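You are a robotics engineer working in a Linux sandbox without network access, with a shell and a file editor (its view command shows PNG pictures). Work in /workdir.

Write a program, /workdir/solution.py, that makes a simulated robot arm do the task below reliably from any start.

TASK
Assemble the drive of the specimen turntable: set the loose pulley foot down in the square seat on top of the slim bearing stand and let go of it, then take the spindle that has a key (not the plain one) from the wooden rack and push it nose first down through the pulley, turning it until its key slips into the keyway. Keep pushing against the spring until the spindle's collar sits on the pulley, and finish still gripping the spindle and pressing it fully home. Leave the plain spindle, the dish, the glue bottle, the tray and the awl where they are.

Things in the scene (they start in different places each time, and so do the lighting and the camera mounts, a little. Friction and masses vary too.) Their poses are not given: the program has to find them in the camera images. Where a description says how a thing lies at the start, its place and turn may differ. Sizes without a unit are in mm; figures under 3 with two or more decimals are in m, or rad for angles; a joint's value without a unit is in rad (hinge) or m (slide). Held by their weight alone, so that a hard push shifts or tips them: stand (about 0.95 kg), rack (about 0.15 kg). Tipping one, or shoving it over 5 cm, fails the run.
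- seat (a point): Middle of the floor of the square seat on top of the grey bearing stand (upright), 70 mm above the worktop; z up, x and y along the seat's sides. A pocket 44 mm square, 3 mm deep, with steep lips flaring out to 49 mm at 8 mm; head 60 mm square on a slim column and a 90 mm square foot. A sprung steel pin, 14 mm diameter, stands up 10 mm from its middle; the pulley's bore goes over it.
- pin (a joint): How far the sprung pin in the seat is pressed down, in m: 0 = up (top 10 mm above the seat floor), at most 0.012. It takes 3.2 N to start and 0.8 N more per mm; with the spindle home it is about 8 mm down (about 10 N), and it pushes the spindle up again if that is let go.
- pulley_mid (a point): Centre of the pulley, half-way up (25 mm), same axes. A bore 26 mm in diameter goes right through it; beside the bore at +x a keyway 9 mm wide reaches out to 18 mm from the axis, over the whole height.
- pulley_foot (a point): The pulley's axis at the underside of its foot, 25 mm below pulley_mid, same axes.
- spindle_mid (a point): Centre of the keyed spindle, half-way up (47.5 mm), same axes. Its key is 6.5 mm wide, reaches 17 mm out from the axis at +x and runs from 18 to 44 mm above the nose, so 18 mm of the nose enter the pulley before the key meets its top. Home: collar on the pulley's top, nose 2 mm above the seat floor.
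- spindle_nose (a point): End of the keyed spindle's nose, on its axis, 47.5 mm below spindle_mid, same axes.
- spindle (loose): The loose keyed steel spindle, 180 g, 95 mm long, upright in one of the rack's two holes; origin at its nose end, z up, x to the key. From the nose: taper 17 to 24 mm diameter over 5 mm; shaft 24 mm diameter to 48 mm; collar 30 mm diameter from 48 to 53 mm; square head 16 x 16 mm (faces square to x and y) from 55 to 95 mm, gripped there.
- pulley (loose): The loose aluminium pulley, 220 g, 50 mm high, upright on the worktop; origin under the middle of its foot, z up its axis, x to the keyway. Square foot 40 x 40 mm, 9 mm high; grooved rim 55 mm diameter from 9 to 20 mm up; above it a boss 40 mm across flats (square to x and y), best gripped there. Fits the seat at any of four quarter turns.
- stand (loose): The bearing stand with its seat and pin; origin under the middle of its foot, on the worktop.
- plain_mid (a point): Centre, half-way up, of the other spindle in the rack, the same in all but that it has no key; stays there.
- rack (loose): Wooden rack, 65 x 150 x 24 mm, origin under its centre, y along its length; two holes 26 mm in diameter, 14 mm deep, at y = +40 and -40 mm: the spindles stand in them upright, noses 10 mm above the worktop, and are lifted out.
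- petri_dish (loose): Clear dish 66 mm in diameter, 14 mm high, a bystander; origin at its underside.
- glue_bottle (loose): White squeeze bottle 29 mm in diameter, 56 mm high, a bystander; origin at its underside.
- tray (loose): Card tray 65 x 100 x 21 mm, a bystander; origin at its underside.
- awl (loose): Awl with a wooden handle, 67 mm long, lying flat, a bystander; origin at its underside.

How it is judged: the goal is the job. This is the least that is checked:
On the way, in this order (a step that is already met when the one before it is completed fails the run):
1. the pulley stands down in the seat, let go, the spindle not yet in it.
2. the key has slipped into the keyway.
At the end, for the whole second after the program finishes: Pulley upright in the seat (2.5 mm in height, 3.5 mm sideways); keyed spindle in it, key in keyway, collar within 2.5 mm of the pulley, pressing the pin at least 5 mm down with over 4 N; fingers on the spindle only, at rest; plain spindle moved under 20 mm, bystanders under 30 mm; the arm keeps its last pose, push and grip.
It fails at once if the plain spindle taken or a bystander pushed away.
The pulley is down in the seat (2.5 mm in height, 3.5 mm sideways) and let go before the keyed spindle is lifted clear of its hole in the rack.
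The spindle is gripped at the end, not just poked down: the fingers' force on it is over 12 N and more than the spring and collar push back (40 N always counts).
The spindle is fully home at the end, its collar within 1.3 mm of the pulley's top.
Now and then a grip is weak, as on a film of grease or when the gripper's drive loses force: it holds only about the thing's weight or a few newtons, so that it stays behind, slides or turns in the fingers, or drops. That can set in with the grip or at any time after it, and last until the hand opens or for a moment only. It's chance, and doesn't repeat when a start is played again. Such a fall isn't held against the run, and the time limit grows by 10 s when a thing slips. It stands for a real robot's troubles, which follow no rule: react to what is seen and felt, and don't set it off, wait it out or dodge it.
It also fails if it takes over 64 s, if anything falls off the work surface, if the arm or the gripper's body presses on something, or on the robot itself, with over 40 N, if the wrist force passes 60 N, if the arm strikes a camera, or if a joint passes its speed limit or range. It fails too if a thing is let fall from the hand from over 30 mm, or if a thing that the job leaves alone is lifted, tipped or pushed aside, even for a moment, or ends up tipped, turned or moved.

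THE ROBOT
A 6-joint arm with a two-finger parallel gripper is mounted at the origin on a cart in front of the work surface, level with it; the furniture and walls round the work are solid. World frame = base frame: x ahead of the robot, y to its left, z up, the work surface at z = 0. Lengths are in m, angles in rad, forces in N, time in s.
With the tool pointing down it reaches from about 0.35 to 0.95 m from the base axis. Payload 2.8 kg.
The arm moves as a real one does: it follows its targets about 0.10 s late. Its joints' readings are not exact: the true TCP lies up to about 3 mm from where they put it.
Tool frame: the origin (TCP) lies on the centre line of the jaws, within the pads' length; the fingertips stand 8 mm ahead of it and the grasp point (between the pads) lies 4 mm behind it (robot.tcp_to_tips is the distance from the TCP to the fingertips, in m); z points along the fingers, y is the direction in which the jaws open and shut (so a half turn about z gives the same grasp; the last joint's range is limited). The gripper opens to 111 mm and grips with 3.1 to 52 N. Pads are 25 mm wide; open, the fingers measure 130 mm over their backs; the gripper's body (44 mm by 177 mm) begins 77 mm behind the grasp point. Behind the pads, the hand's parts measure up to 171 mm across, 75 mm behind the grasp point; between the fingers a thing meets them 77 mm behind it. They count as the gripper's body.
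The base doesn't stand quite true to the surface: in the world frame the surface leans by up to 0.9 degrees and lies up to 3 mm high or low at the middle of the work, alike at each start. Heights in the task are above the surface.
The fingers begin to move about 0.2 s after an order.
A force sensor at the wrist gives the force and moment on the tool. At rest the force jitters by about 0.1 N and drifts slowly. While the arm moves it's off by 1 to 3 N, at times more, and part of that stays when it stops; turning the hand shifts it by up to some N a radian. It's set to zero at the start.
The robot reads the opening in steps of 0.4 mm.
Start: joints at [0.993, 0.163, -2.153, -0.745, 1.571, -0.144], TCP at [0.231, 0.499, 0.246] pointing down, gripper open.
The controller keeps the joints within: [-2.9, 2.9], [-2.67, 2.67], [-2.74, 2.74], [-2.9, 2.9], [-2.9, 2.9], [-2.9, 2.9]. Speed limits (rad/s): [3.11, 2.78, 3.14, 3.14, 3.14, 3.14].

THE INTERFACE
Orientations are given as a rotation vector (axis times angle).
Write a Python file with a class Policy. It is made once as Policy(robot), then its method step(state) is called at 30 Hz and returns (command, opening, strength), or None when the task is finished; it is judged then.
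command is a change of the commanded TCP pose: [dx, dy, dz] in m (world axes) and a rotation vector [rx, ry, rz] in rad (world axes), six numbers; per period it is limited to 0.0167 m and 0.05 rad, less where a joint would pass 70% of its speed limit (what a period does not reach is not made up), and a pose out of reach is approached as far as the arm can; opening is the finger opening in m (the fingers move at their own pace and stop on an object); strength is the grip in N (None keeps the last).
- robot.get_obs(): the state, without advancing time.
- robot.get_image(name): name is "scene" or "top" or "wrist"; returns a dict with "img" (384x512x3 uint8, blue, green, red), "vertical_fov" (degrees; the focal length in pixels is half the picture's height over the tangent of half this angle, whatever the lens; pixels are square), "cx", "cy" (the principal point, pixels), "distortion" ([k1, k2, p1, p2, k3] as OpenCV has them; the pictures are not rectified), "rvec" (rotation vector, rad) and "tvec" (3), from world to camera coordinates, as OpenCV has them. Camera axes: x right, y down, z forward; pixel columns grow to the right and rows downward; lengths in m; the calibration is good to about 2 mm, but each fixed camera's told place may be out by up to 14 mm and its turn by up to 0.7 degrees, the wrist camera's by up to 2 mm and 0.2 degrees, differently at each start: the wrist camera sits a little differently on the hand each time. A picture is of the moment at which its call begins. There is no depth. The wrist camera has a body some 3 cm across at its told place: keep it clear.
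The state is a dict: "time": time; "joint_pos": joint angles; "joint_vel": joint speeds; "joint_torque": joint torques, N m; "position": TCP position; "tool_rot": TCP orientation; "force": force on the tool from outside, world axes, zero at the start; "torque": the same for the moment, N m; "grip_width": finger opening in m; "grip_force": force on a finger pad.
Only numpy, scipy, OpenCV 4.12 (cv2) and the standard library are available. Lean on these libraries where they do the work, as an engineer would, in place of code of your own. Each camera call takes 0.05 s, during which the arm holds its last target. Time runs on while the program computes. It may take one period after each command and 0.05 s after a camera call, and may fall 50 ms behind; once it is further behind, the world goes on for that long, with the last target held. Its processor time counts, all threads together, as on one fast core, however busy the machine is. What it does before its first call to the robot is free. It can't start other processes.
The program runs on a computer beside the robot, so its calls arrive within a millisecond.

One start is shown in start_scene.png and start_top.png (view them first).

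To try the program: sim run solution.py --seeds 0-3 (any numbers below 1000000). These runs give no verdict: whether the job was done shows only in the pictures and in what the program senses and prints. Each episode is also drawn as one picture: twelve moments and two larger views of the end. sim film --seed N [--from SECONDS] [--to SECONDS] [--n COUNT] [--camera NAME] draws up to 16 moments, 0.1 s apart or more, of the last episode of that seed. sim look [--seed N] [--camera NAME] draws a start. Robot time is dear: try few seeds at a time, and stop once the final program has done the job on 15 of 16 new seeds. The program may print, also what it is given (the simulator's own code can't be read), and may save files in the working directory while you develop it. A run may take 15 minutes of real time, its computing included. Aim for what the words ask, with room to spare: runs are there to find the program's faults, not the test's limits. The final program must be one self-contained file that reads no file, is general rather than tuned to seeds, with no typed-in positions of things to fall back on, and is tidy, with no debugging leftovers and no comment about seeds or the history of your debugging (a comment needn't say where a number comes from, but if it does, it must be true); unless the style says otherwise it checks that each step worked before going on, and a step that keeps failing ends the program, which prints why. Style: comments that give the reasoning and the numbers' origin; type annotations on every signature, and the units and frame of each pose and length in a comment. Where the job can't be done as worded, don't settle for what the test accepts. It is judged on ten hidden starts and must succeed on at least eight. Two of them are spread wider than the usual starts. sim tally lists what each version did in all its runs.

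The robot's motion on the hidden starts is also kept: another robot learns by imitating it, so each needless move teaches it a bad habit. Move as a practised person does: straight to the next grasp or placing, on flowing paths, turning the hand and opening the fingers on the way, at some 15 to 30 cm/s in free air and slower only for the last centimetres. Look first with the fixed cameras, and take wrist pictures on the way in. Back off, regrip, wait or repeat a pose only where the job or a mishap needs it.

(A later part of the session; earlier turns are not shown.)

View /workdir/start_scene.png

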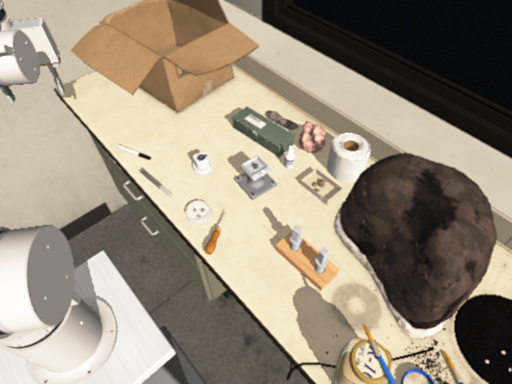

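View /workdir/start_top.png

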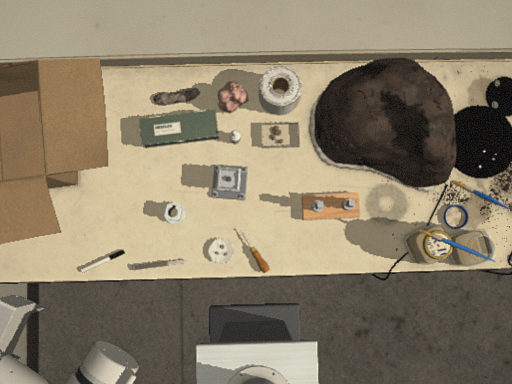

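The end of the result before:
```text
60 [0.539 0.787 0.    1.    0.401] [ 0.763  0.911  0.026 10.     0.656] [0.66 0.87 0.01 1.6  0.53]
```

```bash
cd /workdir && python - <<'E'
exec(open('t27.py').read().split("o=[]")[0])
for k,(a,b,p) in S.items():
    O=Clutter(View(a)).outlines;big=max(O,key=cv2.contourArea)
    far=[(int(cv2.contourArea(o)),o.mean((0,1)).round().tolist()) for o in O if cv2.pointPolygonTest(big,o.mean((0,1)).tolist(),True)<-9]
    if far or not 8000<cv2.contourArea(big)<17000: print(k,cv2.contourArea(big),far)
E
sim run solution.py --seeds 403,500-504 | grep -v "drawn\|printed"; sim tally | tail -1
```

```text
006b 18447.5 []
15bd 18424.0 []
175a 17856.0 []
17cc 17956.5 []
26e8 19654.0 []
2715 17900.0 []
2faf 17558.0 []
35f2 18373.5 []
3773 17716.5 []
388d 19412.5 []
4fed 19860.5 []
5717 17966.0 []
59f9 18045.0 []
9374 18510.5 []
967b 18937.0 []
9dac 17846.0 []
abe1 18290.5 []
afdb 17381.5 []
b305 18090.0 []
cdda 18692.0 []
d66f 18468.5 []
dfed 18671.5 []
e25e 17114.5 []
ee2c 19398.0 []
fa88 18235.5 []
ff5d 18431.0 []
101 18379.5 []
102 18754.0 []
103 17651.5 []
104 18611.0 []
105 19482.5 []
107 18777.0 []
108 18493.0 []
109 18064.5 []
110 17381.5 []
111 18903.5 []
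112 19412.5 []
113 18766.0 []
114 18915.5 []
115 18945.5 []
117 19220.5 []
118 18045.0 []
120 17201.0 []
123 18290.5 []
124 18768.5 []
125 19505.0 []
126 17009.0 []
127 18533.5 []
128 17350.0 []
129 17317.0 []
130 17221.0 []
seed 403: ran (15.57 s, 0.08 s of it while the program computed)
  peaks (forces smoothed over 0.04 s; joint_speed as a share of its limit): {'wrist_N': 15.2, 'joint_speed': 0.43}
    Done: the spindle is home, pressed with 17 N
seed 500: ran (16.11 s, 0.14 s of it while the program computed)
  peaks (forces smoothed over 0.04 s; joint_speed as a share of its limit): {'wrist_N': 15.92, 'joint_speed': 0.47}
    Done: the spindle is home, pressed with 18 N
seed 501: ran (21.54 s, 0.06 s of it while the program computed)
  peaks (forces smoothed over 0.04 s; joint_speed as a share of its limit): {'wrist_N': 19.29, 'joint_speed': 0.45}
    Done: the spindle is home, pressed with 21 N
seed 502: ran (14.69 s, 0.07 s of it while the program computed)
  peaks (forces smoothed over 0.04 s; joint_speed as a share of its limit): {'wrist_N': 21.54, 'joint_speed': 0.46}
    Done: the spindle is home, pressed with 19 N
seed 503: ran (16.35 s, 0.1 s of it while the program computed)
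  peaks (forces smoothed over 0.04 s; joint_speed as a share of its limit): {'wrist_N': 18.86, 'joint_speed': 0.51}
    Done: the spindle is home, pressed with 19 N
seed 504: ran (17.44 s, 0.12 s of it while the program computed)
  peaks (forces smoothed over 0.04 s; joint_speed as a share of its limit): {'wrist_N': 24.39, 'joint_speed': 0.56}
    Done: the spindle is home, pressed with 20 N
6 run
version 19, solution.py as it stands: 6 runs, on seeds 403,500-504; peak wrist force 24 N, highest fall 0 mm, largest shift of a thing to be left alone 1 mm
```

```bash
cd /workdir && sim run solution.py --seeds 505-510 | grep -v "drawn\|printed"; sim tally | tail -1; sim film --seed 501 --from 6.5 --to 17.5 --n 16 --camera wrist; cp $(ls -t pics/part_*_501.png | head -1) c.png
```

View /workdir/c.png

```text
seed 505: ran (16.85 s, 0.1 s of it while the program computed)
  peaks (forces smoothed over 0.04 s; joint_speed as a share of its limit): {'wrist_N': 18.43, 'joint_speed': 0.41}
    Done: the spindle is home, pressed with 20 N
seed 506: ran (18.52 s, 0.09 s of it while the program computed)
  peaks (forces smoothed over 0.04 s; joint_speed as a share of its limit): {'wrist_N': 18.38, 'joint_speed': 0.5}
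    Gripping again: the spindle is not firmly held (36 N)
    Done: the spindle is home, pressed with 20 N
seed 507: ran (17.42 s, 0.09 s of it while the program computed)
  peaks (forces smoothed over 0.04 s; joint_speed as a share of its limit): {'wrist_N': 22.13, 'joint_speed': 0.44}
    Gripping again: the spindle is not firmly held (25 N)
    Done: the spindle is home, pressed with 19 N
seed 508: ran (16.41 s, 0.09 s of it while the program computed)
  peaks (forces smoothed over 0.04 s; joint_speed as a share of its limit): {'wrist_N': 17.15, 'joint_speed': 0.39}
    Done: the spindle is home, pressed with 19 N
seed 509: ran (15.38 s, 0.1 s of it while the program computed)
  peaks (forces smoothed over 0.04 s; joint_speed as a share of its limit): {'wrist_N': 18.06, 'joint_speed': 0.34}
    Done: the spindle is home, pressed with 18 N
seed 510: ran (17.14 s, 0.07 s of it while the program computed)
  peaks (forces smoothed over 0.04 s; joint_speed as a share of its limit): {'wrist_N': 24.34, 'joint_speed': 0.52}
    Gripping again: the spindle is not firmly held (34 N)
    Done: the spindle is home, pressed with 26 N
6 run
version 19, solution.py as it stands: 12 runs, on seeds 403,500-510; peak wrist force 24 N, highest fall 0 mm, largest shift of a thing to be left alone 4 mm
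picture: /workdir/pics/part_13_501.png
```

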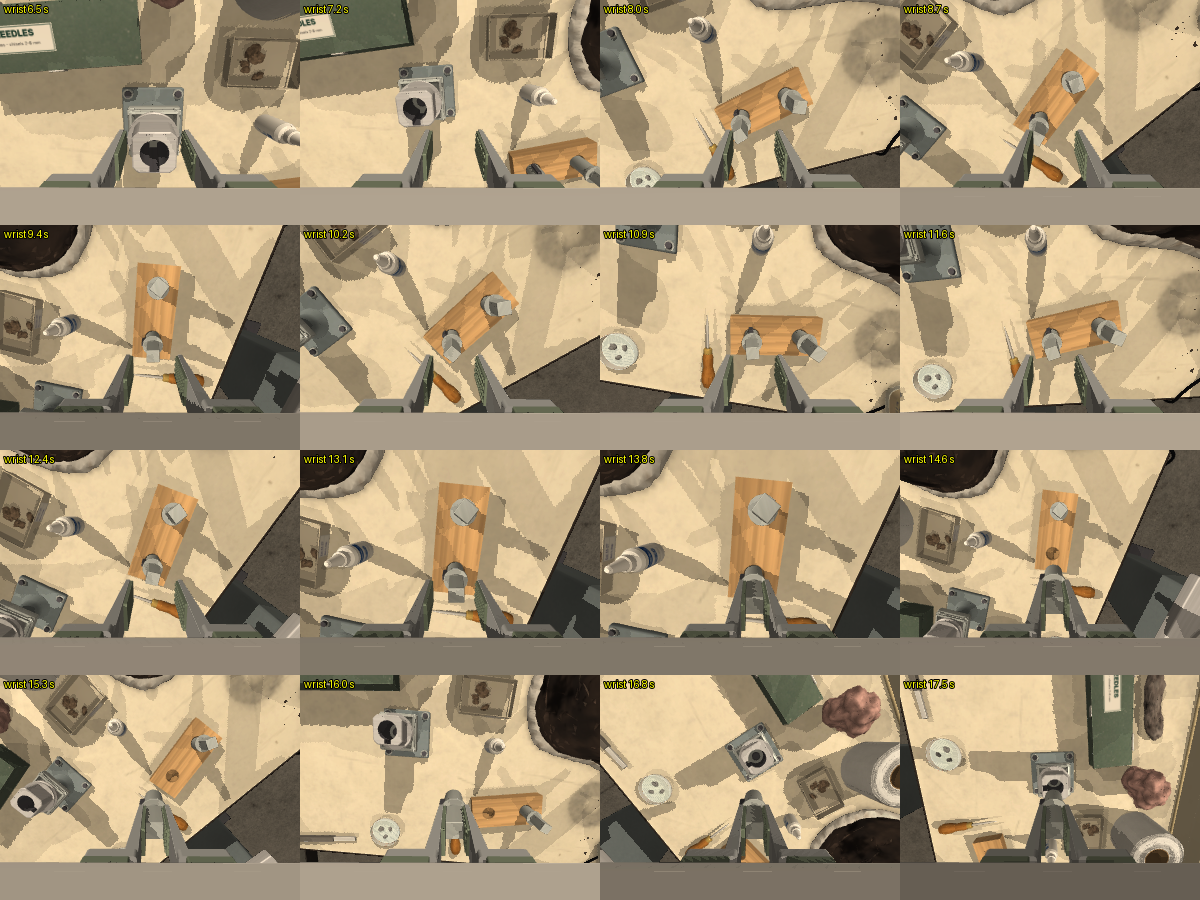

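```bash
cd /workdir && for s in 505 506 507 508 509 510; do sim film --seed $s --from 0 --n 2 --camera top >/dev/null; done; python - <<'E'
import cv2,glob,os,numpy as np
o=[]
for s in range(505,511):
    im=cv2.imread(max(glob.glob(f'pics/part_*_{s}.png'),key=os.path.getmtime));w=im.shape[1]//2;print(im.shape)
    a,b=[cv2.cvtColor(x,6) for x in(im[:450,:w],im[:450,w:])]
    x=cv2.resize(np.dstack([a,a,b])[130:330,200:470],None,fx=2.2,fy=2.2,interpolation=cv2.INTER_CUBIC);cv2.putText(x,str(s),(5,20),0,.7,(255,0,0),2);o.append(x)
cv2.imwrite('a.png',np.vstack([np.hstack(o[:3]),np.hstack(o[3:])]))
E
```

View /workdir/a.png

```text
(450, 1200, 3)
(450, 1200, 3)
(450, 1200, 3)
(450, 1200, 3)
(450, 1200, 3)
(450, 1200, 3)
```

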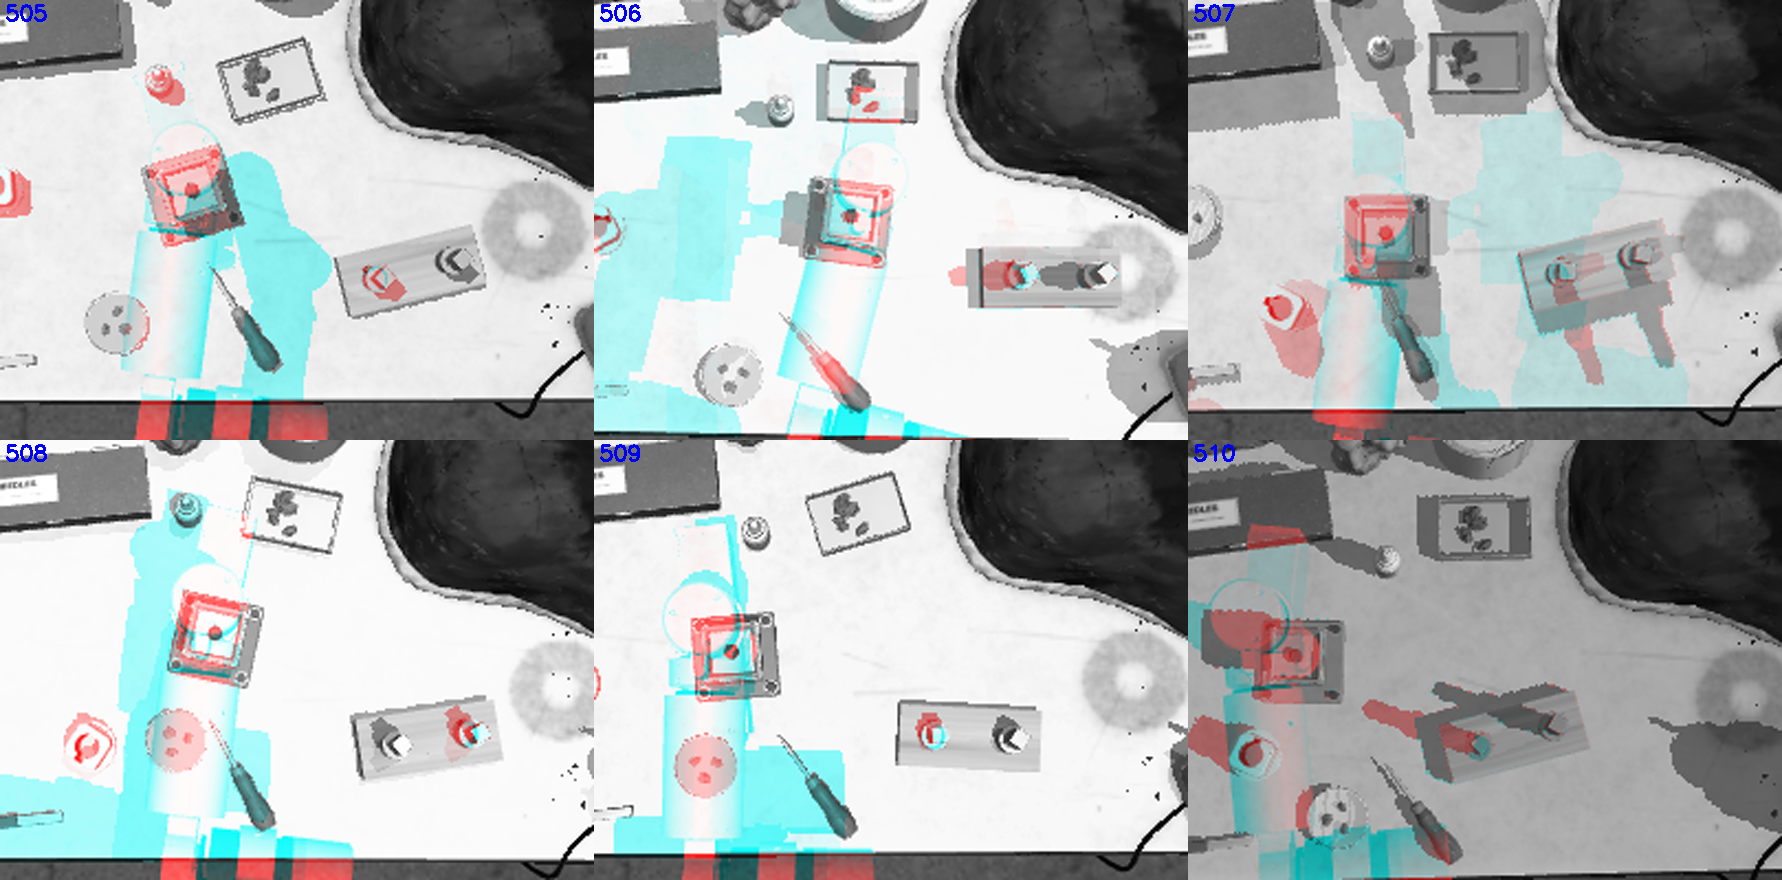

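```bash
cd /workdir && sim run solution.py --seeds 511-515 | grep -v "drawn\|printed"; sim tally | tail -5; python - <<'E'
import cv2,glob,os,numpy as np
o=[]
for s in range(500,516):
    im=cv2.imread(max(glob.glob(f'pics/film_*_{s}.png'),key=os.path.getmtime));x=cv2.resize(im[825:995,215:400],None,fx=2.2,fy=2.2,interpolation=cv2.INTER_CUBIC)
    x=(255*(x/255)**.8).astype(np.uint8);cv2.putText(x,str(s),(5,20),0,.7,(255,0,0),2);o.append(x)
cv2.imwrite('a.png',np.vstack([np.hstack(o[i:i+4]) for i in range(0,16,4)]))
E
```

View /workdir/a.png

```text
seed 511: ran (17.62 s)
  peaks (forces smoothed over 0.04 s; joint_speed as a share of its limit): {'wrist_N': 18.6, 'joint_speed': 0.56}
    Done: the spindle is home, pressed with 20 N
seed 512: ran (15.58 s, 0.07 s of it while the program computed)
  peaks (forces smoothed over 0.04 s; joint_speed as a share of its limit): {'wrist_N': 17.91, 'joint_speed': 0.46}
    Done: the spindle is home, pressed with 20 N
seed 513: ran (17.22 s)
  peaks (forces smoothed over 0.04 s; joint_speed as a share of its limit): {'wrist_N': 18.63, 'joint_speed': 0.51}
    Done: the spindle is home, pressed with 20 N
seed 514: ran (15.31 s, 0.06 s of it while the program computed)
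  peaks (forces smoothed over 0.04 s; joint_speed as a share of its limit): {'wrist_N': 16.79, 'joint_speed': 0.37}
    Done: the spindle is home, pressed with 17 N
seed 515: ran (23.32 s)
  peaks (forces smoothed over 0.04 s; joint_speed as a share of its limit): {'wrist_N': 18.85, 'joint_speed': 0.64}
    Gripping again: the pulley is not firmly held (42 N)
    Gripping again: the pulley is not firmly held (30 N)
    Trying again: the pulley slipped out of the fingers
    Done: the spindle is home, pressed with 19 N
5 run
version 15, solution.py: 11 runs, on seeds 300-310; peak wrist force 26 N, highest fall 0 mm, largest shift of a thing to be left alone 1 mm
version 16, upto.py: 2 runs, on seeds 301,309; peak wrist force 61 N, highest fall 0 mm, largest shift of a thing to be left alone 0 mm
version 17, upto.py: 3 runs, on seeds 301-302,403; peak wrist force 17 N, highest fall 0 mm, largest shift of a thing to be left alone 0 mm
version 18, solution.py: 6 runs, on seeds 301,309,400-403; peak wrist force 24 N, highest fall 0 mm, largest shift of a thing to be left alone 1 mm
version 19, solution.py as it stands: 17 runs, on seeds 403,500-515; peak wrist force 24 N, highest fall 3 mm, largest shift of a thing to be left alone 4 mm
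```

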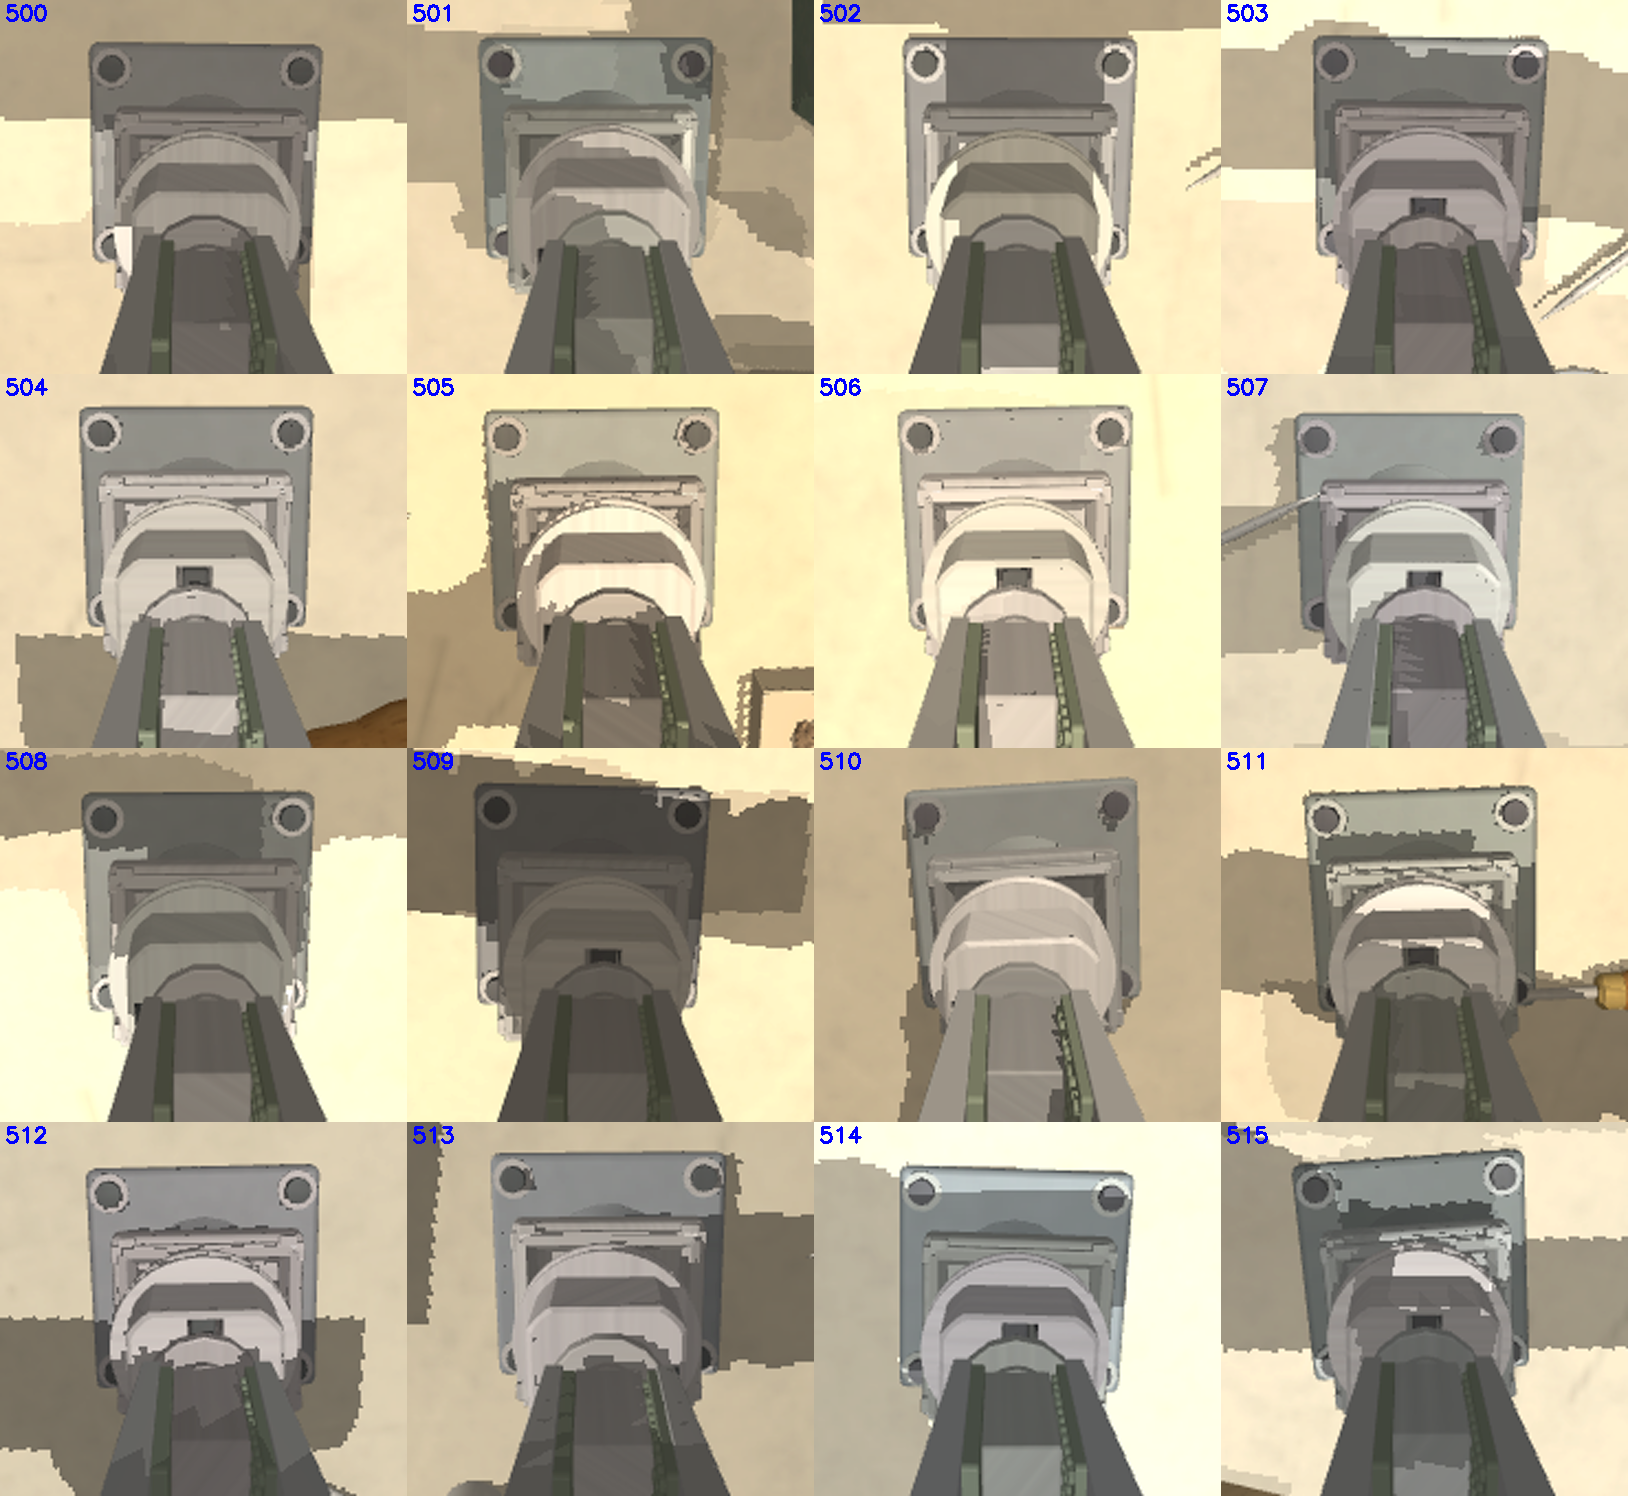

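```bash
cd /workdir && sim film --seed 515 --from 2.4 --to 10.5 --n 16 --camera wrist >/dev/null; cp $(ls -t pics/part_*_515.png | head -1) c.png; grep -n -i "seed\|trace\|debug\|open(\|pickle" solution.py; grep -n "^import\|^from\|print(" solution.py; python -m pyflakes solution.py; sim tally | tail -1
```

View /workdir/c.png

```text
11:from __future__ import annotations
13:from dataclasses import dataclass
14:from itertools import product
15:from typing import Any, Callable, Generator, Iterable, Optional, Sequence
17:import cv2
18:import numpy as np
19:from scipy.spatial import ConvexHull
20:from scipy.spatial.transform import Rotation
994:            print(f"Gripping again: the {grasp.name} is not firmly held ({self.state['grip_force']:.0f} N)")
1034:            print(f"Giving up: {failure}")
1065:                print(f"Trying again: {mishap}")
1324:                    print(f"Done: the spindle is home, pressed with {(arm.state['force'] - zero)[2]:.0f} N")
1326:            print(f"Gripping again: the spindle is not home in a firm grip ({arm.state['grip_force']:.0f} N)")
version 19, solution.py as it stands: 17 runs, on seeds 403,500-515; peak wrist force 24 N, highest fall 3 mm, largest shift of a thing to be left alone 4 mm
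```

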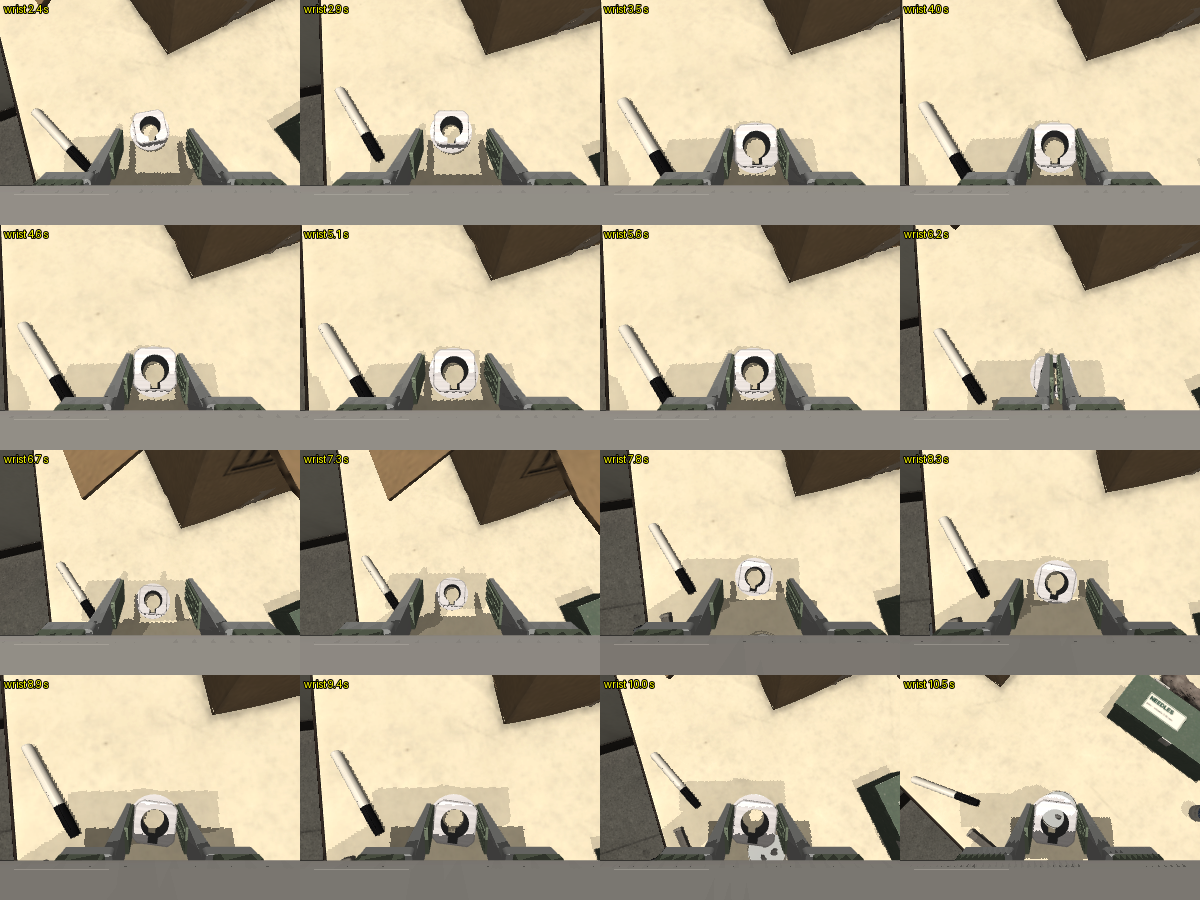

